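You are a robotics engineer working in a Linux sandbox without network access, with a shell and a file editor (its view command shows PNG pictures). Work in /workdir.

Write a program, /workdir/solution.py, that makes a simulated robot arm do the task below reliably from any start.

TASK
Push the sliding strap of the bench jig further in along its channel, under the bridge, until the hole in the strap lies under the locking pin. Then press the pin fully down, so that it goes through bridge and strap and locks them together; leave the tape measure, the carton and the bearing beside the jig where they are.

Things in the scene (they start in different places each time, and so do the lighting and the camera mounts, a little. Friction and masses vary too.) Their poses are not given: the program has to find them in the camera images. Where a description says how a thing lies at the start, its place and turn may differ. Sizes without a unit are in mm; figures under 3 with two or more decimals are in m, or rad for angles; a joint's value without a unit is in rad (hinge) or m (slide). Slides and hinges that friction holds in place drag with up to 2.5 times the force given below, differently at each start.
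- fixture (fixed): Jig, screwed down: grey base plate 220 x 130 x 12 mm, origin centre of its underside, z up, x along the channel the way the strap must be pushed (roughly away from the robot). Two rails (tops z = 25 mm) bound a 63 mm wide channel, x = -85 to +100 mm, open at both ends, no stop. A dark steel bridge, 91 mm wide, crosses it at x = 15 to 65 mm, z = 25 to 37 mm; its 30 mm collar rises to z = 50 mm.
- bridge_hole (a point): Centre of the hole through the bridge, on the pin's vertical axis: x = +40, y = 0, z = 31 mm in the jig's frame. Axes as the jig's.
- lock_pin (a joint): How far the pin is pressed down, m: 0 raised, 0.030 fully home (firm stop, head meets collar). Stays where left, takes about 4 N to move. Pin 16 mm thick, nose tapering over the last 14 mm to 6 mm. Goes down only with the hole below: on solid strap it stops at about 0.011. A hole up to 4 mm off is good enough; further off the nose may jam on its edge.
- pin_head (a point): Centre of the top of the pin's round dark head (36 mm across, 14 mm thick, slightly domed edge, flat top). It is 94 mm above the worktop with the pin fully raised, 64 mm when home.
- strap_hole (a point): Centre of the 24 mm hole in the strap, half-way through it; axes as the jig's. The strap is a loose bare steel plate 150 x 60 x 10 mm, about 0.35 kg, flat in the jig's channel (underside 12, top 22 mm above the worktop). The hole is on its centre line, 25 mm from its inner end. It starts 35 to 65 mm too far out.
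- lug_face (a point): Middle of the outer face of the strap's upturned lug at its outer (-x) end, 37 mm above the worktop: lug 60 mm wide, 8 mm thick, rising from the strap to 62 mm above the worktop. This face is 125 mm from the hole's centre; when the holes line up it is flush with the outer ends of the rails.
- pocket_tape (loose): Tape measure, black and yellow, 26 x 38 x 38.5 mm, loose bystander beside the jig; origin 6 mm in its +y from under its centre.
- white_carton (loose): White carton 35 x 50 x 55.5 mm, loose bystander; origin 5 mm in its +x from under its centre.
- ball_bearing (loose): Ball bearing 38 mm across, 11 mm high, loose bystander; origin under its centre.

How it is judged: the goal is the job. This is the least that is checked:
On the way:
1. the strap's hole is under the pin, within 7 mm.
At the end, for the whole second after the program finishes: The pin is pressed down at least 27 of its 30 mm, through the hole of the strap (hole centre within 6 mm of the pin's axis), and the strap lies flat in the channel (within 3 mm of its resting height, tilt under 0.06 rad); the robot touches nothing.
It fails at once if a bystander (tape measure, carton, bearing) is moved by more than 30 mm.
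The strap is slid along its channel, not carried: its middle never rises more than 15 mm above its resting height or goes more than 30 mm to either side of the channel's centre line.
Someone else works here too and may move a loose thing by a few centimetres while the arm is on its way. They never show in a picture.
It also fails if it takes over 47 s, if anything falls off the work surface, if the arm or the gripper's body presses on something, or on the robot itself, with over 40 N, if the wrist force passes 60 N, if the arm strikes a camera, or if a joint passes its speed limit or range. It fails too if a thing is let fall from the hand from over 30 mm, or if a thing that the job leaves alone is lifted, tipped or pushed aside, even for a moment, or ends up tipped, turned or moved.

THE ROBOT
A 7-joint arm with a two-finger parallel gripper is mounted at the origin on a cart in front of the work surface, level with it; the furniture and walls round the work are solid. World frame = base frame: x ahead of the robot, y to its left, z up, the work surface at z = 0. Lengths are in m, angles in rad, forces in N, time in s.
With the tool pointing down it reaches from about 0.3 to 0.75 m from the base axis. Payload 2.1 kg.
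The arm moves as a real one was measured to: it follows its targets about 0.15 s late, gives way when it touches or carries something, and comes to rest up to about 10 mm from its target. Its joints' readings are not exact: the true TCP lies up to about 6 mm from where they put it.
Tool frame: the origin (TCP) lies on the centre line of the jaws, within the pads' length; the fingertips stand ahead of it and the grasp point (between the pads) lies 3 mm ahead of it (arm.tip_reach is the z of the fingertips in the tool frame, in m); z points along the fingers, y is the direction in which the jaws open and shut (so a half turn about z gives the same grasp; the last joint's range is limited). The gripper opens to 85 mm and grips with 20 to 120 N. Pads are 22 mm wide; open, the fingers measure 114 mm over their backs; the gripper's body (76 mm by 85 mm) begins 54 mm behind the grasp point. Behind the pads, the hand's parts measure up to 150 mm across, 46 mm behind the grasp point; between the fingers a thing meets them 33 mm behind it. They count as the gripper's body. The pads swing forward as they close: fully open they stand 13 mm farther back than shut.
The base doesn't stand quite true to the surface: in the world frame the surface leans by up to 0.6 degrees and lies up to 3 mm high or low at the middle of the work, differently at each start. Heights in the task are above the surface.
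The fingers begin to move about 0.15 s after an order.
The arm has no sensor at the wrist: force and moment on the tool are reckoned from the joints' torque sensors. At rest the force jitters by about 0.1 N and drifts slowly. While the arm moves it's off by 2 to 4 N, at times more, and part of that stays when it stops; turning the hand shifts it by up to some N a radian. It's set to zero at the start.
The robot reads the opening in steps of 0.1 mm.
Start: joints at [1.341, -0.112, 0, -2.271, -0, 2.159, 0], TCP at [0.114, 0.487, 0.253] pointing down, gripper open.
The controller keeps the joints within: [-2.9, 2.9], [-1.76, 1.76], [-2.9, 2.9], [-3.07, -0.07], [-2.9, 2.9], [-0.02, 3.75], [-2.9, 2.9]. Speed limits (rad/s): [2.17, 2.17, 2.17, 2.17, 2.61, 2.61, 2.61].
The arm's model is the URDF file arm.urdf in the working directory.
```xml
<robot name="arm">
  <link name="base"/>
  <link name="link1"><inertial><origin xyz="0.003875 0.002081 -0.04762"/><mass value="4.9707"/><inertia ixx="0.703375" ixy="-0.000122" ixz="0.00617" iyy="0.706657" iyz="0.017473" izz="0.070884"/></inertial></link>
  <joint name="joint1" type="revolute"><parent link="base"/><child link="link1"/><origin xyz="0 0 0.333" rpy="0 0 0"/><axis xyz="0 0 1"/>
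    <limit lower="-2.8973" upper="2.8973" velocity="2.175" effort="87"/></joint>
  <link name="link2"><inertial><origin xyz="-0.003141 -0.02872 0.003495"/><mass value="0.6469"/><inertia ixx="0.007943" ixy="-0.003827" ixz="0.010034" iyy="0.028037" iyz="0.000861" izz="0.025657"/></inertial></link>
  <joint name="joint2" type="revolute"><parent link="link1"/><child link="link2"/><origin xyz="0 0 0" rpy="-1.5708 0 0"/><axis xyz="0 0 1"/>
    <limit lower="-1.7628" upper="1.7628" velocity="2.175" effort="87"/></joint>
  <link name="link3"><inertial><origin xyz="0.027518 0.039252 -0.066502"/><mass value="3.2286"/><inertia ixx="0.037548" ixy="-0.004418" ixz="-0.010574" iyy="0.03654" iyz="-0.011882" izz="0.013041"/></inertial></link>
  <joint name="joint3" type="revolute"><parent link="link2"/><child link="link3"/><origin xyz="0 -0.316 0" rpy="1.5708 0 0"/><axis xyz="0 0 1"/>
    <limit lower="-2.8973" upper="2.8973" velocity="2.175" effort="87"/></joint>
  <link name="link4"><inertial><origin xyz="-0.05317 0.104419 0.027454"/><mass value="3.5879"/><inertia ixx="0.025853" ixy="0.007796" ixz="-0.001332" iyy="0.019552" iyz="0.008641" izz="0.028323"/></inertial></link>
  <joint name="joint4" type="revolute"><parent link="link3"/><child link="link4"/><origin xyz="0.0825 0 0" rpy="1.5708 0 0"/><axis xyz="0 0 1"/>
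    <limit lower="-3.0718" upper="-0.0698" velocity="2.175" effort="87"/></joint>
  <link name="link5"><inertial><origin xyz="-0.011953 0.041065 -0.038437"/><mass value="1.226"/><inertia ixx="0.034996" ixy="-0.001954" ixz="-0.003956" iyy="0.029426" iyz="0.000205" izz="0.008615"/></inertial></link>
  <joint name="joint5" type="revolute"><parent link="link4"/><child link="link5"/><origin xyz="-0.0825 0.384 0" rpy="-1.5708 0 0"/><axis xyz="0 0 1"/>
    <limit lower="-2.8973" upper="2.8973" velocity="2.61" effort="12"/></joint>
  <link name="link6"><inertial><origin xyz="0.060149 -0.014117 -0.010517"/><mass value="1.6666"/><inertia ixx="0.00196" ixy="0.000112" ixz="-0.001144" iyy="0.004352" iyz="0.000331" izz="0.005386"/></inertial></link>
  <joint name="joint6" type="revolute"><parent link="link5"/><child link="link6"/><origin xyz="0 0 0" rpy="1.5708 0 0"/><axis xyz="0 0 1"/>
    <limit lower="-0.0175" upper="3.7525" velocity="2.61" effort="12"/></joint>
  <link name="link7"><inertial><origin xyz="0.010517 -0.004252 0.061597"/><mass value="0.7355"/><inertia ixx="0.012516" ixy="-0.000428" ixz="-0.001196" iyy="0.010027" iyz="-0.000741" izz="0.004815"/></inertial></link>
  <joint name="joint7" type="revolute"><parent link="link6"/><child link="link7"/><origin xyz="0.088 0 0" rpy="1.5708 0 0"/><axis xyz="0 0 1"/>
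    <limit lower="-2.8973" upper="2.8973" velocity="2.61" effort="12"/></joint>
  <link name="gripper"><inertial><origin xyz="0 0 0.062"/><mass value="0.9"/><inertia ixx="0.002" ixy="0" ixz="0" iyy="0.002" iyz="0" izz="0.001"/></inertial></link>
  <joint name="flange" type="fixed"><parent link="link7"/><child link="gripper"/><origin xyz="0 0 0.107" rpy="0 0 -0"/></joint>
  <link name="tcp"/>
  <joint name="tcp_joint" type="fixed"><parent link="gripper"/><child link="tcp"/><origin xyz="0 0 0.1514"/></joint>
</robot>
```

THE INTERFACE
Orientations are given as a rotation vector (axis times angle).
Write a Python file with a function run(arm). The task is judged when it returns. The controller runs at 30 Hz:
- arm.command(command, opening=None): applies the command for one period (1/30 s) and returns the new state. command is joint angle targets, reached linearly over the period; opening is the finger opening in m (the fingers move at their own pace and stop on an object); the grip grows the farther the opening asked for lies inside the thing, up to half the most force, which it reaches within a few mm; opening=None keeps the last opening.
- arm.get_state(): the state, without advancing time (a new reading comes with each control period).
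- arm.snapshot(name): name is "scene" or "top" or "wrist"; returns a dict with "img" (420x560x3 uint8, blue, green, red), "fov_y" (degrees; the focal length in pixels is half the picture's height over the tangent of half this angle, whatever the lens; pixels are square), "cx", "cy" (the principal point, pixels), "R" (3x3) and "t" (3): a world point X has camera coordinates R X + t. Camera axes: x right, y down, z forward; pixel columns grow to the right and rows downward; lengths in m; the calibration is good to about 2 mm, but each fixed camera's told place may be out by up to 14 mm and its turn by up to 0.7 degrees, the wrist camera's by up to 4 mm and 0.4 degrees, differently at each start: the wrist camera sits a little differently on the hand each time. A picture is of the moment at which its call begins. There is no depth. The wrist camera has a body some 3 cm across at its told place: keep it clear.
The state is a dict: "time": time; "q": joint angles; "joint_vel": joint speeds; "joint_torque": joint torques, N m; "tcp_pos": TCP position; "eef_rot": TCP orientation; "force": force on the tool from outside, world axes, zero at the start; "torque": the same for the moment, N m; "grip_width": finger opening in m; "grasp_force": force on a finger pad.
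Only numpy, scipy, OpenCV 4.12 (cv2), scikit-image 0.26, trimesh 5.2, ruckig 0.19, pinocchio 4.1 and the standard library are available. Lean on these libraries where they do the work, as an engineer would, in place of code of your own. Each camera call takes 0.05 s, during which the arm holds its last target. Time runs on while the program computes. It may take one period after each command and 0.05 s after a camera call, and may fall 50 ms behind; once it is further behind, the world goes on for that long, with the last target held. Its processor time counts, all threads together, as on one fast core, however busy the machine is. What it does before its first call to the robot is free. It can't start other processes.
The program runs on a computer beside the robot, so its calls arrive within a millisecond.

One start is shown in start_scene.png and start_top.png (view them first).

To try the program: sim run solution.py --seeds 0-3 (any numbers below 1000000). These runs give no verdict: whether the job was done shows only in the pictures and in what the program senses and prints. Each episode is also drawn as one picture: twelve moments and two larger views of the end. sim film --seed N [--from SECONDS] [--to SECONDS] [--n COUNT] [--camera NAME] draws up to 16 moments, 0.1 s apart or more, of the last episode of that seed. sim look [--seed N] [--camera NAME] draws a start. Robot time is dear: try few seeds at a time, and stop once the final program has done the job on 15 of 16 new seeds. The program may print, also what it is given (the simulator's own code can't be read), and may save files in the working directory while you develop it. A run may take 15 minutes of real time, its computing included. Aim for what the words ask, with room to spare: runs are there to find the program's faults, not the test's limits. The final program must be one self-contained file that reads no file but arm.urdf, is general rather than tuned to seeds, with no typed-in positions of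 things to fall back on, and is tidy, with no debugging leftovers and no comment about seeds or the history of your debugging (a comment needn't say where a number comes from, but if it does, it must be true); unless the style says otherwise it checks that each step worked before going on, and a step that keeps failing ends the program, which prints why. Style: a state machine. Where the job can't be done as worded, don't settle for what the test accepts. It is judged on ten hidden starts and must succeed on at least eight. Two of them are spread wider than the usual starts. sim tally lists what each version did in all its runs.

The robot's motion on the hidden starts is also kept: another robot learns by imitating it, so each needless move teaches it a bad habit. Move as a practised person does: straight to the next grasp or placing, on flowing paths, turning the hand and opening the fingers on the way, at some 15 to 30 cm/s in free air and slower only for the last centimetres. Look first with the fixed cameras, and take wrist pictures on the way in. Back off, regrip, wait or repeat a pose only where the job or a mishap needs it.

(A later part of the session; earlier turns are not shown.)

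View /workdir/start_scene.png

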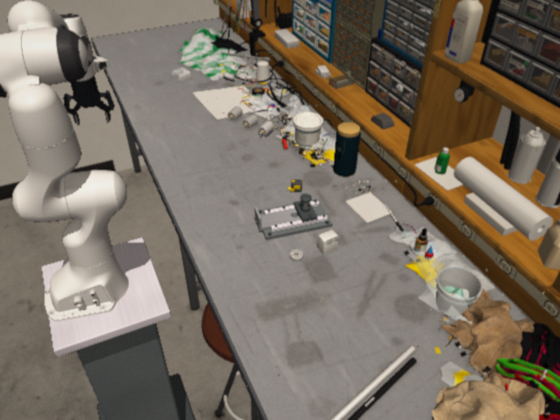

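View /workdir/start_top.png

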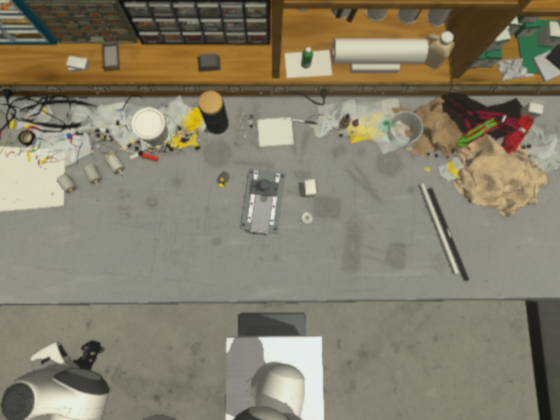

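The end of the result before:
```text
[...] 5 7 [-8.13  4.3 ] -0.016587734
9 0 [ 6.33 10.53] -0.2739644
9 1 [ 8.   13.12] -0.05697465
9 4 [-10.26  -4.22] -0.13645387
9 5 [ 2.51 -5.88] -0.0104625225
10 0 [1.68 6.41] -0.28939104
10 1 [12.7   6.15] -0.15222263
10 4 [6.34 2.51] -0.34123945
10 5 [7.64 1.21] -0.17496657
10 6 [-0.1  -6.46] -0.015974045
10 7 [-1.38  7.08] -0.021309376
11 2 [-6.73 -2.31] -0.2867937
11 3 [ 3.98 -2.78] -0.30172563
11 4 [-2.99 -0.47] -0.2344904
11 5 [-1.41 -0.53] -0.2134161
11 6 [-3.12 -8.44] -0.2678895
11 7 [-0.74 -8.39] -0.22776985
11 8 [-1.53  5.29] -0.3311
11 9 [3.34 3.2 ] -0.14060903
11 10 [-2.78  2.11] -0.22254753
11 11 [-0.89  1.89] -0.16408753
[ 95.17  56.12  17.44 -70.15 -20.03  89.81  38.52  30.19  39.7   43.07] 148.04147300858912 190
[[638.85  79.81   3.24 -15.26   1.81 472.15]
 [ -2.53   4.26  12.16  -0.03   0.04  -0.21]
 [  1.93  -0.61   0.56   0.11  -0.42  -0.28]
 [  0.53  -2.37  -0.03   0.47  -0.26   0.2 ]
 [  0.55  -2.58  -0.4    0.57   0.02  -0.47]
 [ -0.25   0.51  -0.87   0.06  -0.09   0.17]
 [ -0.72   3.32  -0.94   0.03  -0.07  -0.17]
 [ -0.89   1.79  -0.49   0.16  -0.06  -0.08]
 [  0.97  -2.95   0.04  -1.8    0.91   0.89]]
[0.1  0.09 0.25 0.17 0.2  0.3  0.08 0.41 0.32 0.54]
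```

```bash
cd /workdir; cat > dev/pl.py <<'E'
import numpy as np,cv2
def plot(panels,fn,W=1500,H=230):
    out=[]
    for name,t,Y in panels:
        Y=np.asarray(Y,float).reshape(len(t),-1);t=np.asarray(t);im=np.full((H,W,3),255,np.uint8);lo,hi=np.nanmin(Y),np.nanmax(Y)+1e-9
        fx=lambda t_:60+(t_-t[0])/(t[-1]-t[0])*(W-70);fy=lambda y:H-20-(y-lo)/(hi-lo)*(H-35)
        for k in range(int(t[0])+1,int(t[-1])+1):cv2.line(im,(int(fx(k)),0),(int(fx(k)),H),(225,)*3);cv2.putText(im,str(k),(int(fx(k)),H-4),0,.4,(0,0,0))
        for y in np.linspace(lo,hi,5):cv2.line(im,(60,int(fy(y))),(W,int(fy(y))),(225,)*3);cv2.putText(im,f'{y:.1f}',(0,int(fy(y))),0,.4,(0,0,0))
        for j in range(Y.shape[1]):cv2.polylines(im,[np.int32(np.c_[fx(t),fy(Y[:,j])])],False,[(0,0,255),(0,160,0),(255,0,0),(0,0,0),(200,0,200),(0,150,200),(150,150,0)][j],1,cv2.LINE_AA)
        cv2.putText(im,name,(70,14),0,.5,(0,0,0));out.append(im)
    cv2.imwrite(fn,np.vstack(out))
E
python - <<'E'
import sys;sys.path.insert(0,'dev')
from pl import *
import pickle,glob
top,sc,o,a,shots,log=pickle.load(open(sorted(glob.glob('data/ex1*'))[-1],'rb'))
t=np.array([s['time'] for s,q,p in log]);P=np.array([s['tcp_pos'] for s,q,p in log]);C=np.array([p for s,q,p in log])
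D=lambda l:np.array([np.interp(t-l,t,C[:,k]) for k in range(3)]).T
for l in(.08,.1,.12,.14,.16,.18):print(l,np.std(P-D(l)))
plot([('err delayed',t,(P-D(.13))*1000),('vel',t,np.gradient(P,t,axis=0)*1000),('F',t,[s['force'] for s,q,p in log]),('w',t,[s['grip_width']*1000 for s,q,p in log]),('qerr',t,[(s['q']-np.array([np.interp(s['time']-.13,t,[q[k] for _,q,_ in log]) for k in range(7)]))*1000 for s,q,p in log])],'m.png')
E
```

View /workdir/m.png

```text
0.08 0.006337196839242675
0.1 0.005085567630209821
0.12 0.004011285505535514
0.14 0.0032735099601268144
0.16 0.003133403922680485
0.18 0.0036551019741074583
```

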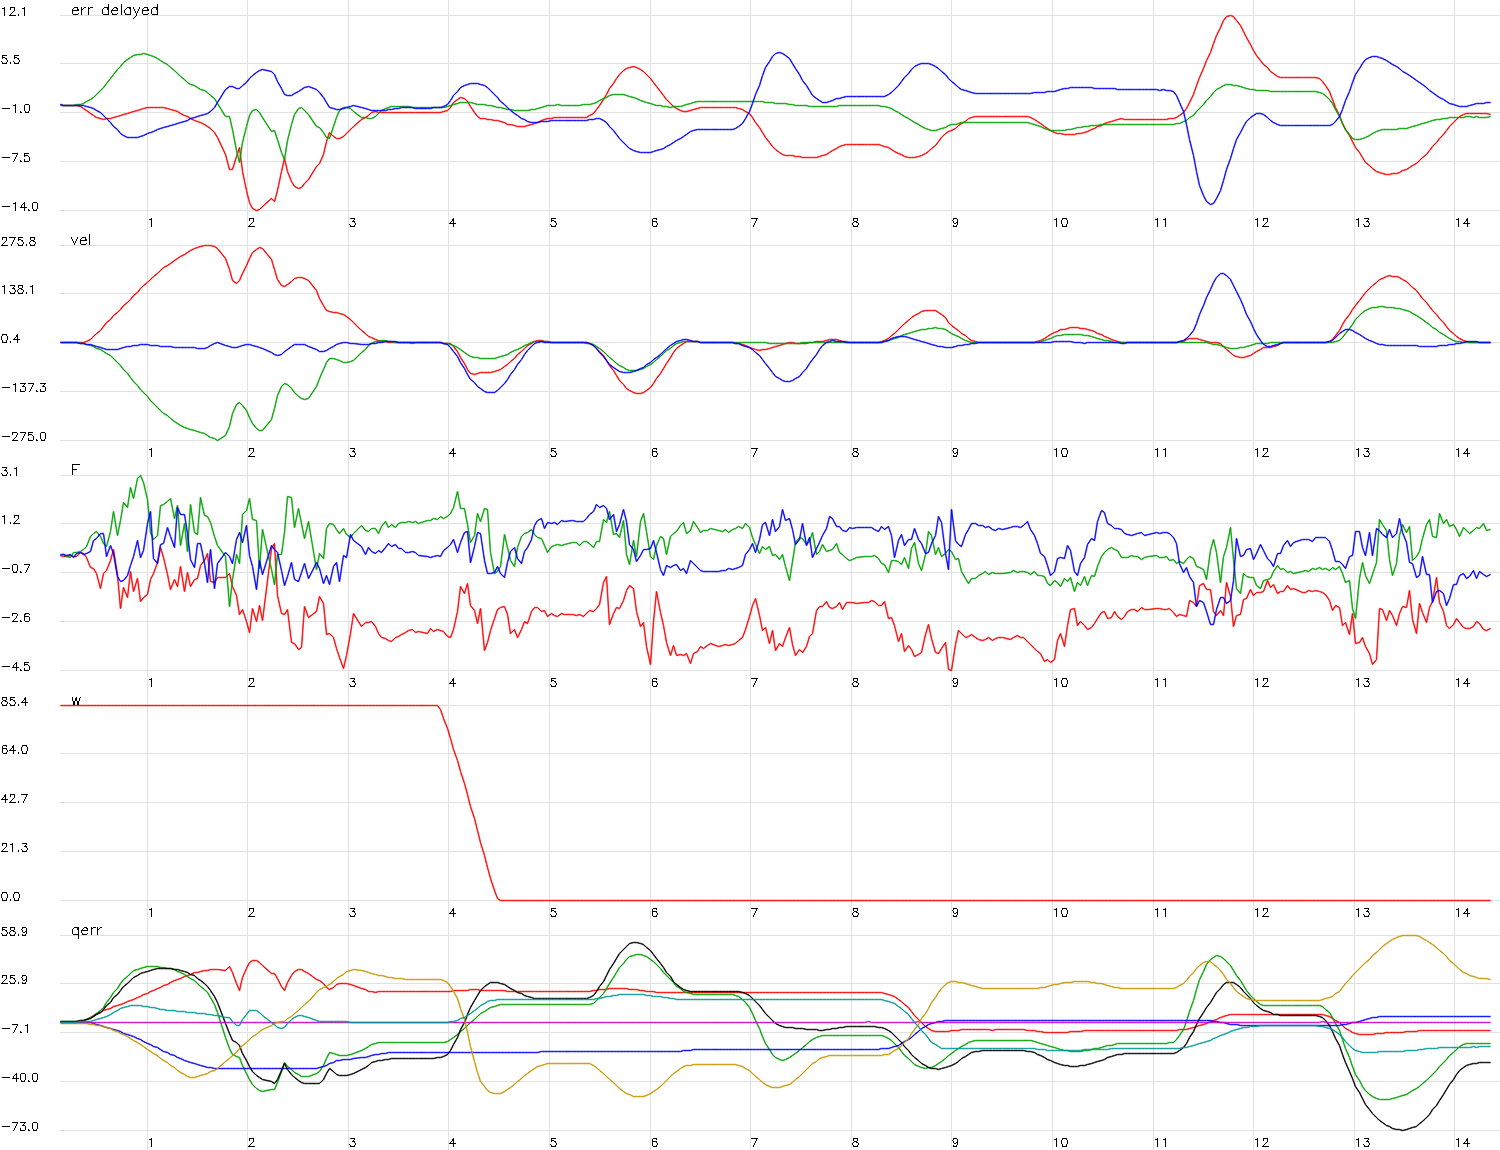

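```bash
cd /workdir; for s in 0 1 2 3 4 5 6 7 8 9 10 11; do sim look --seed $s --camera wrist; done | awk '{print $2}' > wl.txt; python - <<'E'
import cv2,numpy as np
ims=[cv2.imread(f.strip()) for f in open('wl.txt')]
c=np.array([-.064,-.0084,-.1211]);R=np.array([[-0.0013,0.9659,0.259],[-1.,-0.001,-0.0014],[-0.0011,-0.259,0.9659]])
out=[]
for im in ims:
    g=cv2.resize((255*(im/255.)**.7).astype(np.uint8)[250:370],None,fx=3,fy=3,interpolation=cv2.INTER_CUBIC)
    for s in(-1,1):
        P=np.array([[-.011,s*.0427,.009],[.011,s*.0427,.009],[.011,s*.0427,-.0285],[-.011,s*.0427,-.0285]]);u=(P-c)@R;u=u[:,:2]/u[:,2:]*416+[282.03,211.3-250]
        cv2.polylines(g,[np.int32(u*3+1)],True,(0,0,255))
    out.append(np.hstack([g[:,150:450],g[:,1080:1380]]))
cv2.imwrite('m.png',np.vstack([np.hstack(out[i:i+3]) for i in (0,3,6,9)]))
E
```

View /workdir/m.png

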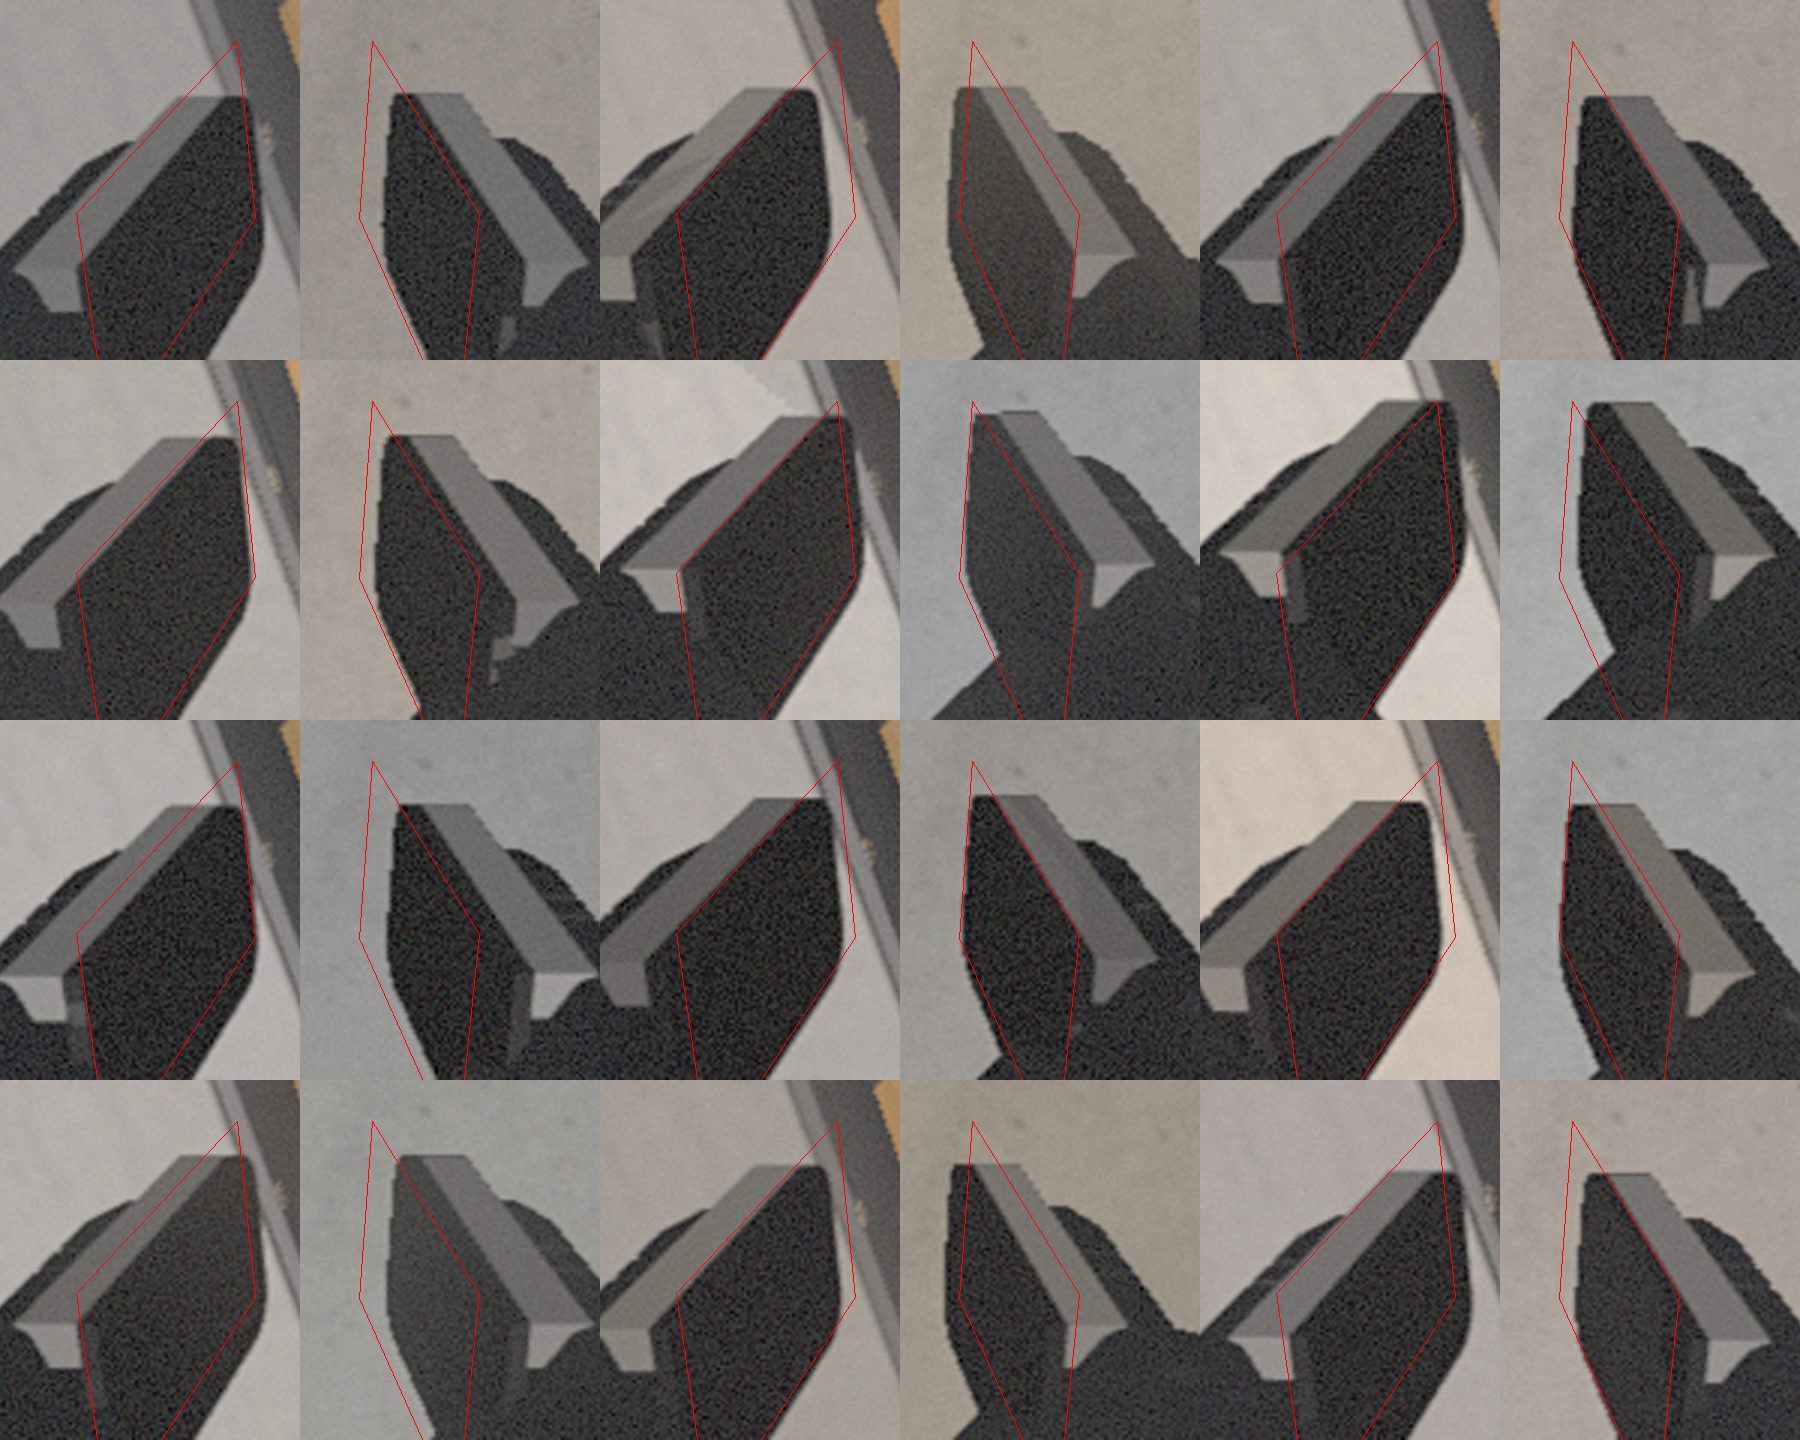

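```bash
cd /workdir; cat > solution.py <<'E'
"""Slide the jig's strap under the locking pin, then press the pin home.

The top camera finds the jig roughly. The wrist camera then tracks it by the
sockets of its screws, finds the strap's lug, and finds the fingertips (which
calibrates its own mount). The shut fingers push the lug until it is flush with
the rails, the result is checked in passing, and the same fingers press the pin.

Lengths are in m. "Jig frame": x along the channel, z up, origin under the plate.
"""
from collections import deque
from enum import Enum, auto

import cv2
import numpy as np
import pinocchio as pin
from scipy.ndimage import gaussian_filter1d
from scipy.optimize import least_squares
from scipy.spatial.transform import Rotation

cv2.setNumThreads(1)

# Jig, in its own frame.
CHANNEL_HALF, RAILS_HALF = 0.0315, 0.0455
RAILS_X, BRIDGE_X = (-0.085, 0.100), (0.015, 0.065)
PIN_X, PIN_TOP, PIN_STROKE = 0.040, 0.094, 0.030
LUG_HOME = RAILS_X[0]                      # the lug's outer face when the holes line up
LUG_TOP, LUG_THICK, LUG_HALF = 0.062, 0.008, 0.030
LUG_USUAL = LUG_HOME - 0.050               # aim of the approach until the lug is seen
# Screw sockets (x, y, z, radius), measured in wrist pictures.
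SOCKETS = np.array([(x, side * y, z, r) for side in (-1, 1) for x, y, z, r in (
    (-0.095, 0.0560, 0.0175, 0.0029), (0.095, 0.0560, 0.0175, 0.0029),
    (-0.070, 0.0385, 0.0302, 0.0023), (-0.020, 0.0385, 0.0302, 0.0023),
    (0.090, 0.0385, 0.0302, 0.0023), (0.040, 0.0385, 0.0422, 0.0023))])

# Robot.
PERIOD, CAMERA_TIME, LAG = 1 / 30, 0.05, 0.15
OPEN, SHUT = 0.085, 0.0
PAD_HALF, PAD_SWING = 0.011, 0.013

# Motion; heights are those of the fingertips in the jig frame.
VIEW_Z, COMMIT_Z, HOP_Z, PUSH_Z = 0.225, 0.135, 0.125, 0.038
STAND_OFF, BACK_OFF = 0.022, 0.016
FREE_SPEED, PUSH_SPEED, PRESS_SPEED, CREEP_SPEED = 0.28, 0.07, 0.05, 0.012
ACCELERATION = 0.7
BUMP_FORCE, PUSH_FORCE, PRESS_FORCE = 15.0, 25.0, 19.0

# Checks.
ALIGNED = 0.003                            # how far from flush the lug may be
PIN_HOME = 0.0275                          # least measured travel that counts as home
MAX_RETRIES, LAST_RETRY_TIME = 3, 34.0


def rot_z(angle):
    return Rotation.from_rotvec([0, 0, angle]).as_matrix()


def hand_down(yaw):
    """Tool pointing down, with its x axis at the given heading."""
    return rot_z(yaw) @ np.diag([1.0, -1.0, -1.0])


def heading(rotation):
    return np.arctan2(rotation[1, 0], rotation[0, 0])


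def peak_offset(before, peak, after):
    """Sub-sample place of a maximum, from a parabola through three samples."""
    return float(np.clip(0.5 * (before - after) / min(before - 2 * peak + after, -1e-9), -1, 1))


def find_peak(image):
    """Value and sub-pixel (column, row) of an image's maximum, border excluded."""
    _, value, _, (col, row) = cv2.minMaxLoc(image[1:-1, 1:-1])
    col, row = col + 1, row + 1
    return value, np.array([col + peak_offset(*image[row, col - 1:col + 2]),
                            row + peak_offset(*image[row - 1:row + 2, col])])


# ---------------------------------------------------------------- perception

class View:
    """A calibrated picture, kept as log brightness so that contrast survives shadow."""

    def __init__(self, shot):
        grey = cv2.cvtColor(shot["img"], cv2.COLOR_BGR2GRAY).astype(np.float32)
        self.image = np.log(grey + 10)
        focal = grey.shape[0] / 2 / np.tan(np.radians(shot["fov_y"]) / 2)
        self.K = np.array([[focal, 0, shot["cx"]], [0, focal, shot["cy"]], [0, 0, 1]])
        self.R, self.t = np.asarray(shot["R"]), np.asarray(shot["t"])

    def project(self, points):
        pixels = (points @ self.R.T + self.t) @ self.K.T
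        return pixels[..., :2] / pixels[..., 2:]

    def shows(self, points, margin=4):
        pixels = self.project(points)
        size = np.array(self.image.shape[::-1])
        return np.all((pixels > margin) & (pixels < size - margin), axis=-1)

    def rectify(self, corner, axes, step, size):
        """Resample on a plane: columns run along axes[:, 0] and rows along axes[:, 1]."""
        plane = np.column_stack([self.R @ axes[:, :2] * step, self.R @ corner + self.t])
        return cv2.warpPerspective(self.image, self.K @ plane, size, borderMode=cv2.BORDER_REPLICATE,
                                   flags=cv2.WARP_INVERSE_MAP | cv2.INTER_LINEAR)


def find_jig(view):
    """Match bright rails and a dark bridge over the arm's reach: (score, origin, yaw)."""
    step, cells, height = 0.003, 280, 0.030
    x, y = np.meshgrid(np.arange(-31, 36) * step, np.arange(-21, 22) * step)
    template = np.zeros(x.shape, np.float32)
    between = abs(y) < RAILS_HALF
    template[between & (x > RAILS_X[0]) & (x < RAILS_X[1])] = 0.6
    template[abs(y) < CHANNEL_HALF] = 0.0
    template[(abs(y) < CHANNEL_HALF) & (x < BRIDGE_X[0])] = 0.35
    template[between & (x > BRIDGE_X[0]) & (x < BRIDGE_X[1])] = -1.0
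    template = cv2.GaussianBlur(template, (0, 0), 0.8)
    matches = []
    for yaw in np.radians(np.arange(-75, 76, 3)):
        axes = rot_z(yaw)
        corner = np.array([0.55, 0, height]) - axes @ [cells * step / 2, cells * step / 2, 0]
        plan = view.rectify(corner, axes, step, (cells, cells))
        score, (col, row) = find_peak(cv2.matchTemplate(plan, template, cv2.TM_CCOEFF_NORMED))
        matches.append((score, corner + axes @ [col * step - x[0, 0], row * step - y[0, 0], -height], yaw))
    return max(matches, key=lambda match: match[0])


class JigTracker:
    """The jig's pose as the wrist camera sees it, filtered over the pictures taken so far."""

    STEP, MIN_CONTRAST, PIXEL_NOISE = 0.0007, 0.12, 0.4
    # The arm's reading errors change with posture, so the pose seems to drift between pictures.
    DRIFT = np.diag([0.001, 0.001, 0.0007, 0.001, 0.001, 0.0015]) ** 2

    def __init__(self, origin, yaw):
        self.origin, self.axes = origin, rot_z(yaw)
        self.covariance = np.diag([0.02, 0.02, 0.005, 0.008, 0.008, 0.04]) ** 2
        self.locked = False

    def to_world(self, points):
        return np.asarray(points) @ self.axes.T + self.origin

    def to_jig(self, points):
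        return (points - self.origin) @ self.axes

    def update(self, view):
        """Correct the pose with the sockets in this picture; True if enough were found."""
        points, pixels = self._find_sockets(view, 0.007 if self.locked else 0.050)
        prior = np.linalg.cholesky(np.linalg.inv(self.covariance + self.DRIFT)).T

        def misses(change):
            axes = Rotation.from_rotvec(change[3:]).as_matrix() @ self.axes
            return (view.project(points @ axes.T + self.origin + change[:3]) - pixels) / self.PIXEL_NOISE

        while len(points) >= (2 if self.locked else 4):
            fit = least_squares(lambda change: np.r_[misses(change).ravel(), prior @ change],
                                np.zeros(6), method="lm", x_scale=0.01)
            errors = np.linalg.norm(misses(fit.x), axis=1)
            if errors.max() < 3:
                self.origin = self.origin + fit.x[:3]
                self.axes = Rotation.from_rotvec(fit.x[3:]).as_matrix() @ self.axes
                self.covariance = np.linalg.inv(fit.jac.T @ fit.jac)
                self.locked = True
                return True
            points, pixels = (np.delete(a, errors.argmax(), axis=0) for a in (points, pixels))
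        return False

    def _find_sockets(self, view, reach):
        """Sockets within reach of where they are expected: (jig points, their pixels)."""
        sockets = SOCKETS[view.shows(self.to_world(SOCKETS[:, :3]), -60)]
        if not len(sockets):
            return np.zeros((0, 3)), np.zeros((0, 2))
        half, slack = int(reach / self.STEP) + 6, 6
        corners = sockets[:, :3] - [half * self.STEP, half * self.STEP, 0]
        maps = [self._spot_maps(view.rectify(self.to_world(corner), self.axes, self.STEP, (2 * half + 1,) * 2),
                                radius / self.STEP) for corner, radius in zip(corners, sockets[:, 3])]
        # All sockets vote on a common shift; each is then looked for close to that shift.
        spread = np.ones((2 * slack - 1,) * 2, np.uint8)
        votes = sum(cv2.dilate(np.clip(contrast, 0, 2 * self.MIN_CONTRAST), spread) for contrast, _ in maps)
        col, row = cv2.minMaxLoc(cv2.blur(votes, (5, 5))[slack:-slack, slack:-slack])[3]
        points, seen = [], []
        for socket, corner, (contrast, darkness) in zip(sockets, corners, maps):
            window = np.s_[row:row + 2 * slack + 1, col:col + 2 * slack + 1]
            value, spot = find_peak(contrast[window])
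            left, top = np.round(spot).astype(int) + [col - 3, row - 3]
            if value < self.MIN_CONTRAST or min(left, top) < 0:
                continue
            centre = find_peak(darkness[top:top + 7, left:left + 7])[1] + [left, top]
            place = self.to_world(corner + np.r_[centre * self.STEP, 0])
            if view.shows(place, 8):
                points.append(socket[:3])
                seen.append(view.project(place))
        return np.reshape(points, (-1, 3)), np.reshape(seen, (-1, 2))

    @staticmethod
    def _spot_maps(patch, radius):
        """How much darker each place is than all of a ring round it, and a map to centre it on."""
        size = int(np.ceil(1.6 * radius))
        y, x = np.mgrid[-size:size + 1, -size:size + 1]
        ring = (abs(np.hypot(x, y) - 1.55 * radius) < 0.5).astype(np.uint8)
        core = cv2.GaussianBlur(patch, (0, 0), 0.4 * radius)
        rim = cv2.erode(cv2.GaussianBlur(patch, (0, 0), 0.2 * radius), ring)
        lit = rim > np.log(40)             # the fingers are black and noisy
        return (rim - core) * lit, -cv2.GaussianBlur(np.minimum(patch, np.median(rim[lit]) if lit.any() else 0),
                                                      (0, 0), 0.6 * radius)


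def find_lug(view, jig):
    """The jig-frame x of the lug's outer face, or None: its top is a bar with dark, rounded edges."""
    step, first, last = 0.0004, LUG_HOME - 0.115, LUG_HOME + 0.045
    xs = np.arange(first, last, step)
    half = LUG_HALF - 0.005
    plan = view.rectify(jig.to_world([first, -half, LUG_TOP]), jig.axes, step, (len(xs), int(2 * half / step)))
    strips = cv2.resize(plan, (len(xs), 10), interpolation=cv2.INTER_AREA)
    slope = gaussian_filter1d(strips, 1.3, axis=1, order=1)
    width = round(0.0068 / step)
    rise, fall = np.median(slope[:, :-width], axis=0), np.median(-slope[:, width:], axis=0)
    score = np.sqrt(np.clip(rise, 0, 0.04) * np.clip(fall, 0, 0.04))
    best = 1 + score[1:-1].argmax()
    if score[best] < 0.008:
        return None
    return xs[best] + (peak_offset(*score[best - 1:best + 2]) + width / 2) * step - LUG_THICK / 2


def find_fingertips(view, brightest, tcp, rotation, tip_reach):
    """Tool-frame shift from the open fingertips' nominal place to where the camera sees them.

    `brightest` holds each pixel's maximum over several pictures, in which only the hand stays dark.
    """
    image = cv2.GaussianBlur(brightest, (0, 0), 0.8)
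    d_row, d_col = np.gradient(image)
    corners = np.array([[-PAD_HALF, side * OPEN / 2, tip_reach - PAD_SWING] for side in (1, -1)])
    reach, found = 28, []

    def mean_along(field, pixels):
        return np.mean([cv2.getRectSubPix(field, (2 * reach + 1,) * 2, tuple(p)) for p in pixels], axis=0)

    for corner in corners:
        side = np.sign(corner[1])
        pixels = lambda offsets: view.project((corner + offsets) @ rotation.T + tcp)
        end = mean_along(-d_row, pixels(np.outer(np.linspace(0.001, 0.006, 12), [0, side, 0])))
        inner = mean_along(side * d_col, pixels(np.outer(np.linspace(0.002, 0.016, 24), [1, 0, 0])))
        value, spot = find_peak(np.sqrt(np.maximum(end, 0) * np.maximum(inner, 0)))
        if value < 0.05:
            return None
        found.append(pixels(np.zeros(3)) + spot - reach)
    fit = least_squares(lambda shift: (view.project((corners + shift) @ rotation.T + tcp) - found).ravel(),
                        np.zeros(3), method="lm", x_scale=0.001)
    return fit.x if np.linalg.norm(fit.x) < 0.012 else None


# -------------------------------------------------------------------- motion

class Path:
    """A timed path along a polyline whose corners are rounded."""

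    def __init__(self, waypoints, radii, start_speed, end_speed):
        waypoints = np.asarray(waypoints, float)
        points, u = [waypoints[:1]], np.linspace(0, 1, 30)[:, None]
        for corner, after, radius in zip(waypoints[1:], waypoints[2:], radii):
            ends = [corner + leg * min(1, radius / max(np.linalg.norm(leg), 1e-9))
                    for leg in (points[-1][-1] - corner, after - corner)]
            points.append((1 - u) ** 2 * ends[0] + 2 * u * (1 - u) * corner + u ** 2 * ends[1])
        points = np.vstack(points + [waypoints[-1:]])
        arc = np.r_[0, np.cumsum(np.linalg.norm(np.diff(points, axis=0), axis=1))]
        even, ds = np.linspace(0, arc[-1], 400, retstep=True)
        self.points = np.column_stack([np.interp(even, arc, axis) for axis in points.T])
        tangent = gaussian_filter1d(np.gradient(self.points, ds, axis=0), 2, axis=0)
        curvature = np.linalg.norm(np.gradient(tangent, ds, axis=0), axis=1)
        squared = np.minimum(FREE_SPEED ** 2, ACCELERATION / (curvature + 1e-6))
        squared[0], squared[-1] = start_speed ** 2, end_speed ** 2
        gain = 2 * ACCELERATION * even
        squared = np.minimum(np.minimum.accumulate(squared - gain) + gain,
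                             np.minimum.accumulate((squared + gain)[::-1])[::-1] - gain)
        speed = np.sqrt(np.maximum(squared, 0))
        self.times = np.r_[0, np.cumsum(2 * ds / (speed[1:] + speed[:-1]))]
        self.duration = self.times[-1]

    def at(self, time):
        return np.array([np.interp(time, self.times, axis) for axis in self.points.T])


class Hand:
    """Servos the shut fingers' tip, pointing down, to a place and heading in the world."""

    def __init__(self, arm):
        self.model = pin.buildModelFromUrdf("arm.urdf")
        self.data, self.frame = self.model.createData(), self.model.getFrameId("tcp")
        self.arm, self.state = arm, arm.get_state()
        self.q = np.array(self.state["q"])
        self.tip_offset = np.array([0, 0, arm.tip_reach])
        self.target, self.yaw = self.tip, heading(self.rotation)
        self.opening = OPEN
        self.trim = np.zeros(3)            # integral correction for what joint friction holds back
        self.clock = self.time             # the moment for which the latest target is meant
        self.history = deque([(self.clock, *self.target)], maxlen=15)

    @property
    def time(self):
        return self.state["time"]

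    @property
    def rotation(self):
        return Rotation.from_rotvec(self.state["eef_rot"]).as_matrix()

    @property
    def tip(self):
        return self.state["tcp_pos"] + self.rotation @ self.tip_offset

    @property
    def force(self):
        return np.asarray(self.state["force"])

    def advance_clock(self, before_picture):
        """Time to the next target; one that will be held during a picture is aimed a little ahead."""
        self.state = self.arm.get_state()
        previous, self.clock = self.clock, self.time + PERIOD + before_picture * CAMERA_TIME / 2
        return float(np.clip(self.clock - previous, 0, 3 * PERIOD))

    def send(self, target, yaw, trim_axes=(1, 1, 1)):
        times, *past = np.transpose(self.history)
        error = np.array([np.interp(self.time - LAG, times, axis) for axis in past]) - self.tip
        self.trim = np.clip(self.trim + 2.0 * PERIOD * error * trim_axes, -0.010, 0.010)
        self.target, self.yaw = target, yaw
        self.history.append((self.clock, *target))
        rotation = hand_down(yaw)
        self._solve(target + self.trim - rotation @ self.tip_offset, rotation)
        self.state = self.arm.command(self.q, self.opening)

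    def _solve(self, position, rotation):
        """Damped Newton steps from the last joint targets, with the elbow kept upright."""
        elbow = np.eye(7)[2]
        for _ in range(4):
            jacobian = pin.computeFrameJacobian(self.model, self.data, self.q, self.frame,
                                                pin.LOCAL_WORLD_ALIGNED)
            pose = pin.updateFramePlacement(self.model, self.data, self.frame)
            error = np.r_[position - pose.translation, pin.log3(rotation @ pose.rotation.T), -self.q[2]]
            jacobian = np.vstack([jacobian, elbow])
            step = np.linalg.solve(jacobian.T @ jacobian + 1e-4 * np.eye(7), jacobian.T @ error)
            self.q = np.clip(self.q + step, self.model.lowerPositionLimit + 0.03,
                             self.model.upperPositionLimit - 0.03)


# ------------------------------------------------------------- state machine

class State(Enum):
    LOCATE = auto()
    APPROACH = auto()
    PUSH = auto()
    CROSS = auto()
    PRESS = auto()
    RELEASE = auto()
    RELOOK = auto()
    DONE = auto()
    FAILED = auto()


class Job:
    def __init__(self, arm):
        self.arm, self.hand = arm, Hand(arm)
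        self.jig = None
        self.lug = LUG_USUAL
        self.sightings = []                # recent measurements of the lug's x
        self.direction = 1                 # +1 pushes the strap in, -1 draws an overshoot back
        self.brightest = None
        self.calibrated = False
        self.last_picture = -np.inf
        self.retries = 0

    def run(self):
        steps = {State.LOCATE: self.locate, State.APPROACH: self.approach, State.PUSH: self.push,
                 State.CROSS: self.cross, State.PRESS: self.press, State.RELEASE: self.release,
                 State.RELOOK: self.relook}
        state = State.LOCATE
        while state in steps:
            state = steps[state]()
        self.report("strap locked" if state is State.DONE else "giving up")

    def report(self, text):
        print(f"{self.hand.time:5.1f} s: {text}")

    def mishap(self, why):
        self.report(why)
        self.retries += 1
        return State.RELOOK

    # Shared by the states.

    @property
    def tip(self):
        """The fingertips in the jig frame."""
        return self.jig.to_jig(self.hand.tip)

    def picture_due(self, interval):
        return self.hand.time - self.last_picture >= interval

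    def look(self):
        """Take a wrist picture and track the jig in it; returns it if the jig was recognised."""
        self.last_picture = self.hand.time
        self.view, self.view_state = View(self.arm.snapshot("wrist")), self.hand.state
        if not self.calibrated and self.hand.opening == OPEN:
            image = self.view.image
            self.brightest = image if self.brightest is None else np.maximum(self.brightest, image)
        return self.view if self.jig.update(self.view) else None

    def look_for_lug(self):
        view = self.look()
        lug = find_lug(view, self.jig) if view else None
        if lug is not None:
            self.sightings.append(lug)
            self.lug = float(np.median(self.sightings[-3:]))

    def calibrate(self):
        if not self.calibrated:
            rotation = Rotation.from_rotvec(self.view_state["eef_rot"]).as_matrix()
            shift = find_fingertips(self.view, self.brightest, self.view_state["tcp_pos"], rotation,
                                    self.arm.tip_reach)
            if shift is not None:
                self.hand.tip_offset = self.hand.tip_offset + shift
                self.calibrated = True
        return self.calibrated

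    def glide(self, waypoints, radii, speeds=(0, 0), look=None, shift=lambda: 0.0):
        """Carry the fingertips through jig-frame waypoints, yielding after every period.

        The path bends smoothly with the jig's estimate and with `shift`, an offset along the channel.
        """
        hand, jig = self.hand, self.jig
        goal = np.asarray(waypoints[-1], float)
        anchor = lambda: np.r_[jig.to_world(goal + [shift(), 0, 0]), heading(jig.axes)]
        stages = [anchor(), anchor()]
        start = (hand.target - stages[0][:3]) @ rot_z(stages[0][3])
        path = Path([start, *(np.asarray(waypoints) - goal)], radii, *speeds)
        turn, elapsed = hand.yaw - stages[0][3], 0.0
        while elapsed < path.duration:
            looking = look is not None and self.picture_due(0.17) and self.jig_near()
            dt = hand.advance_clock(looking)
            elapsed += dt
            blend = 1 - np.exp(-dt / 0.12)
            stages[0] += blend * (anchor() - stages[0])
            stages[1] += blend * (stages[0] - stages[1])
            u = min(elapsed / (0.65 * path.duration), 1)
            place, yaw = stages[1][:3], stages[1][3]
            hand.send(place + rot_z(yaw) @ path.at(elapsed), yaw + turn * (1 - u * u * (3 - 2 * u)))
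            if looking:
                look()
            yield

    def jig_near(self):
        x, y, _ = self.tip
        return x > -0.30 and abs(y) < 0.15

    def hand_x_at(self, lug):
        """Where the fingertips stand when they touch the lug from the side in use."""
        return lug - PAD_HALF if self.direction > 0 else lug + LUG_THICK + PAD_HALF

    def pushed_to(self):
        """The x to which the pads' leading side, as it now leans, has brought the lug's outer face."""
        along, _, down = (self.jig.axes.T @ self.hand.rotation).T
        edge = self.tip + self.direction * PAD_HALF * along
        upper = edge + down * (LUG_TOP - edge[2]) / down[2]
        return max(edge[0], upper[0]) if self.direction > 0 else min(edge[0], upper[0]) - LUG_THICK

    # The states: each returns the next one.

    def locate(self):
        for _ in range(3):
            score, origin, yaw = find_jig(View(self.arm.snapshot("top")))
            if score > 0.6:
                self.jig = JigTracker(origin, yaw)
                return State.APPROACH
        self.report("the jig is not to be found in the top picture")
        return State.FAILED

    def approach(self):
        """Swing over and down to just short of the lug, looking and shutting the fingers on the way."""
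        planned = self.lug
        near = self.hand_x_at(planned) - self.direction * 0.006
        back = self.hand_x_at(planned) - self.direction * STAND_OFF
        way = [(back, 0, VIEW_Z), (back, 0, PUSH_Z), (near, 0, PUSH_Z)]
        rest = self.hand.force
        for _ in self.glide(way, (0.13, STAND_OFF - 0.006), (0, PUSH_SPEED), self.look_for_lug_while_open,
                            lambda: self.lug - planned):
            if self.hand.opening == OPEN and self.tip[2] < COMMIT_Z + 0.03:
                if not (self.jig.locked and self.sightings and self.calibrate()):
                    return self.mishap("jig, lug or fingertips not made out on the way in")
                self.report(f"lug {1000 * (self.lug - LUG_HOME):+.1f} mm from flush")
                self.hand.opening = SHUT
            if np.linalg.norm(self.hand.force - rest) > BUMP_FORCE:
                return self.mishap("touched something on the way to the lug")
        return State.PUSH

    def look_for_lug_while_open(self):
        self.look_for_lug() if self.hand.opening == OPEN else self.look()

    def push(self):
        """Slide the strap, slowing as the lug comes flush with the rails' ends."""
        hand, jig = self.hand, self.jig
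        rest, deadline = hand.force, hand.time + 6.0
        speed, tracked = PUSH_SPEED, False
        while True:
            to_go = self.direction * (LUG_HOME - self.pushed_to())
            if to_go < 0.06 * speed:
                break
            if np.linalg.norm(hand.force - rest) > PUSH_FORCE or hand.time > deadline:
                return self.mishap(f"the strap stuck {1000 * to_go:.0f} mm short")
            looking = 0.003 < to_go < 0.030 and self.picture_due(0.17)
            dt = hand.advance_clock(looking)
            speed = np.clip(3.5 * (to_go - LAG * speed), CREEP_SPEED, PUSH_SPEED)
            _, y, z = jig.to_jig(hand.target)
            move = np.array([self.direction * speed, -3 * y, 3 * (PUSH_Z - z)]) * dt
            hand.send(hand.target + jig.axes @ move, hand.yaw + 3 * dt * (heading(jig.axes) - hand.yaw))
            if looking and self.look():
                tracked = True
        return State.CROSS

    def cross(self):
        """Leave the lug and hop over to the pin, checking in passing that the lug is flush."""
        clear = self.hand_x_at(LUG_HOME) - self.direction * BACK_OFF
        way = [(clear, 0, PUSH_Z), (clear, 0, HOP_Z), (PIN_X, 0, HOP_Z), (PIN_X, 0, PIN_TOP + 0.004)]
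        self.sightings, checked = [], False
        for _ in self.glide(way, (0.010, 0.045, 0.027), (0.03, PRESS_SPEED), self.look_for_lug_from_above):
            if not checked and self.tip[0] > -0.005:
                checked = True
                if not self.sightings:
                    return self.mishap("the lug was not seen after the push")
                error = self.lug - LUG_HOME
                if abs(error) > ALIGNED:
                    return self.mishap(f"the lug is {1000 * error:+.1f} mm from flush")
                self.report(f"strap in place, {1000 * error:+.1f} mm from flush")
        return State.PRESS

    def look_for_lug_from_above(self):
        x, _, z = self.tip
        self.look_for_lug() if -0.095 < x < -0.005 and z > 0.09 else self.look()

    def press(self):
        """Press until the pin stops firmly, and check how far it went."""
        hand, jig = self.hand, self.jig
        rest = hand.force
        while (hand.force - rest)[2] < PRESS_FORCE:
            x, y, z = jig.to_jig(hand.target)
            if z < PIN_TOP - PIN_STROKE - 0.035:
                break
            dt = hand.advance_clock(False)
            speed = PRESS_SPEED if PIN_TOP - self.tip[2] < PIN_STROKE - 0.008 else 0.6 * PRESS_SPEED
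            hand.send(hand.target + jig.axes @ [3 * (PIN_X - x), -3 * y, -speed] * dt, hand.yaw, (1, 1, 0))
        firm = (hand.force - rest)[2] >= PRESS_FORCE
        self.look()
        travel = PIN_TOP - self.tip[2]
        if not (firm and PIN_HOME < travel < PIN_STROKE + 0.006):
            return self.mishap(f"the press ended at {1000 * travel:.1f} mm, not on the pin's stop")
        self.report(f"pin home, pressed {1000 * travel:.1f} mm")
        return State.RELEASE

    def release(self):
        for _ in self.glide([(PIN_X, 0, HOP_Z - 0.015)], ()):
            pass
        return State.DONE

    def relook(self):
        """After a mishap: rise clear, open the fingers and measure jig and lug afresh."""
        x, y, z = self.jig.to_jig(self.hand.target)
        way = [(x, y, max(z + 0.002, HOP_Z + 0.03)), (LUG_HOME, 0, VIEW_Z - 0.03)]
        for _ in self.glide(way, (0.04,)):
            if self.tip[2] > PIN_TOP + 0.01:
                self.hand.opening = OPEN
        if self.retries > MAX_RETRIES or self.hand.time > LAST_RETRY_TIME:
            self.report("out of tries or of time")
            return State.FAILED
        self.sightings = []
        for _ in range(3):
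            self.look_for_lug()
        if not (self.sightings and self.calibrate()):
            return self.mishap("jig, lug or fingertips not made out from above")
        self.direction = 1 if self.lug < LUG_HOME else -1
        return State.APPROACH


def run(arm):
    Job(arm).run()
E
cat > dev/rec_tail.py <<'E'

_run=run
def run(arm):
    import pickle,time,sys
    log=[];shots=[];J=[]
    class P:
        tip_reach=arm.tip_reach
        def get_state(s):return arm.get_state()
        def command(s,q,o=None):
            st=arm.command(q,o);j=J[0]
            f=sys._getframe();
            while f.f_back.f_code.co_name!='run':f=f.f_back
            log.append(dict(s=st,q=np.array(q),target=j.hand.target.copy(),o=j.jig.origin,ax=j.jig.axes,off=j.hand.tip_offset,lug=j.lug,st=f.f_code.co_name,trim=j.hand.trim));return st
        def snapshot(s,n):
            st=arm.get_state();c=arm.snapshot(n);shots.append((n,st,c,len(log)));return c
    J.append(Job(P()))
    if 'HOOK' in globals(): HOOK(J[0])
    try:J[0].run()
    finally:pickle.dump((log,shots),open(f'data/r_{shots[0][2]["t"][0]:+.5f}.pkl','wb'));print(f'r_{shots[0][2]["t"][0]:+.5f}')
E
cat > dev/t0.py <<'E'
import sys;sys.path.insert(0,'.')
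from solution import *
import pickle,glob,time
np.set_printoptions(precision=2,suppress=True,linewidth=150)
top,sc,o,a,shots,log=pickle.load(open(sorted(glob.glob('data/ex1*'))[-1],'rb'))
t=time.time();s,o,a=find_jig(View(top));print(s,o,a,time.time()-t)
j=JigTracker(o,a);B=None
for i,(s,c) in enumerate(shots):
    v=View(c);t=time.time();n=len(j._find_sockets(v,.007 if j.locked else .05)[0]);t=time.time();ok=j.update(v);t1=time.time();l=find_lug(v,j)
    print(i,n,ok,j.origin*1000,Rotation.from_matrix(j.axes).as_euler('xyz',degrees=True),l,t1-t,time.time()-t1)
    if i<5:
        B=v.image if B is None else np.maximum(B,v.image);t=time.time();print(find_fingertips(v,B,s['tcp_pos'],Rotation.from_rotvec(s['eef_rot']).as_matrix(),.022)*1000,time.time()-t)
E
python dev/t0.py
```

```text
0.9063270688056946 [0.62 0.1  0.  ] 0.47123889803846897 0.08705377578735352
0 0 False [617.99  97.99   0.  ] [ 0.  0. 27.] None 0.0010755062103271484 0.0012962818145751953
Traceback (most recent call last):
  File "/workdir/dev/t0.py", line 12, in <module>
    B=v.image if B is None else np.maximum(B,v.image);t=time.time();print(find_fingertips(v,B,s['tcp_pos'],Rotation.from_rotvec(s['eef_rot']).as_matrix(),.022)*1000,time.time()-t)
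                                                                          ~~~~~~~~~~~~~~~^^^^^^^^^^^^^^^^^^^^^^^^^^^^^^^^^^^^^^^^^^^^^^^^^^^^^^^^^^^^^^^^^^^^^^
  File "/workdir/solution.py", line 242, in find_fingertips
    inner = mean_along(side * d_col, pixels(np.outer(np.linspace(0.002, 0.016, 24), [1, 0, 0])))
  File "/workdir/solution.py", line 236, in mean_along
    return np.mean([cv2.getRectSubPix(field, (2 * reach + 1,) * 2, tuple(p)) for p in pixels], axis=0)
                    ~~~~~~~~~~~~~~~~~^^^^^^^^^^^^^^^^^^^^^^^^^^^^^^^^^^^^^^^
cv2.error: OpenCV(4.12.0) /io/opencv/modules/imgproc/src/samplers.cpp:420: error: (-210:Unsupported format or combination of formats) Unsupported combination of input and output formats in function 'getRectSubPix'
```

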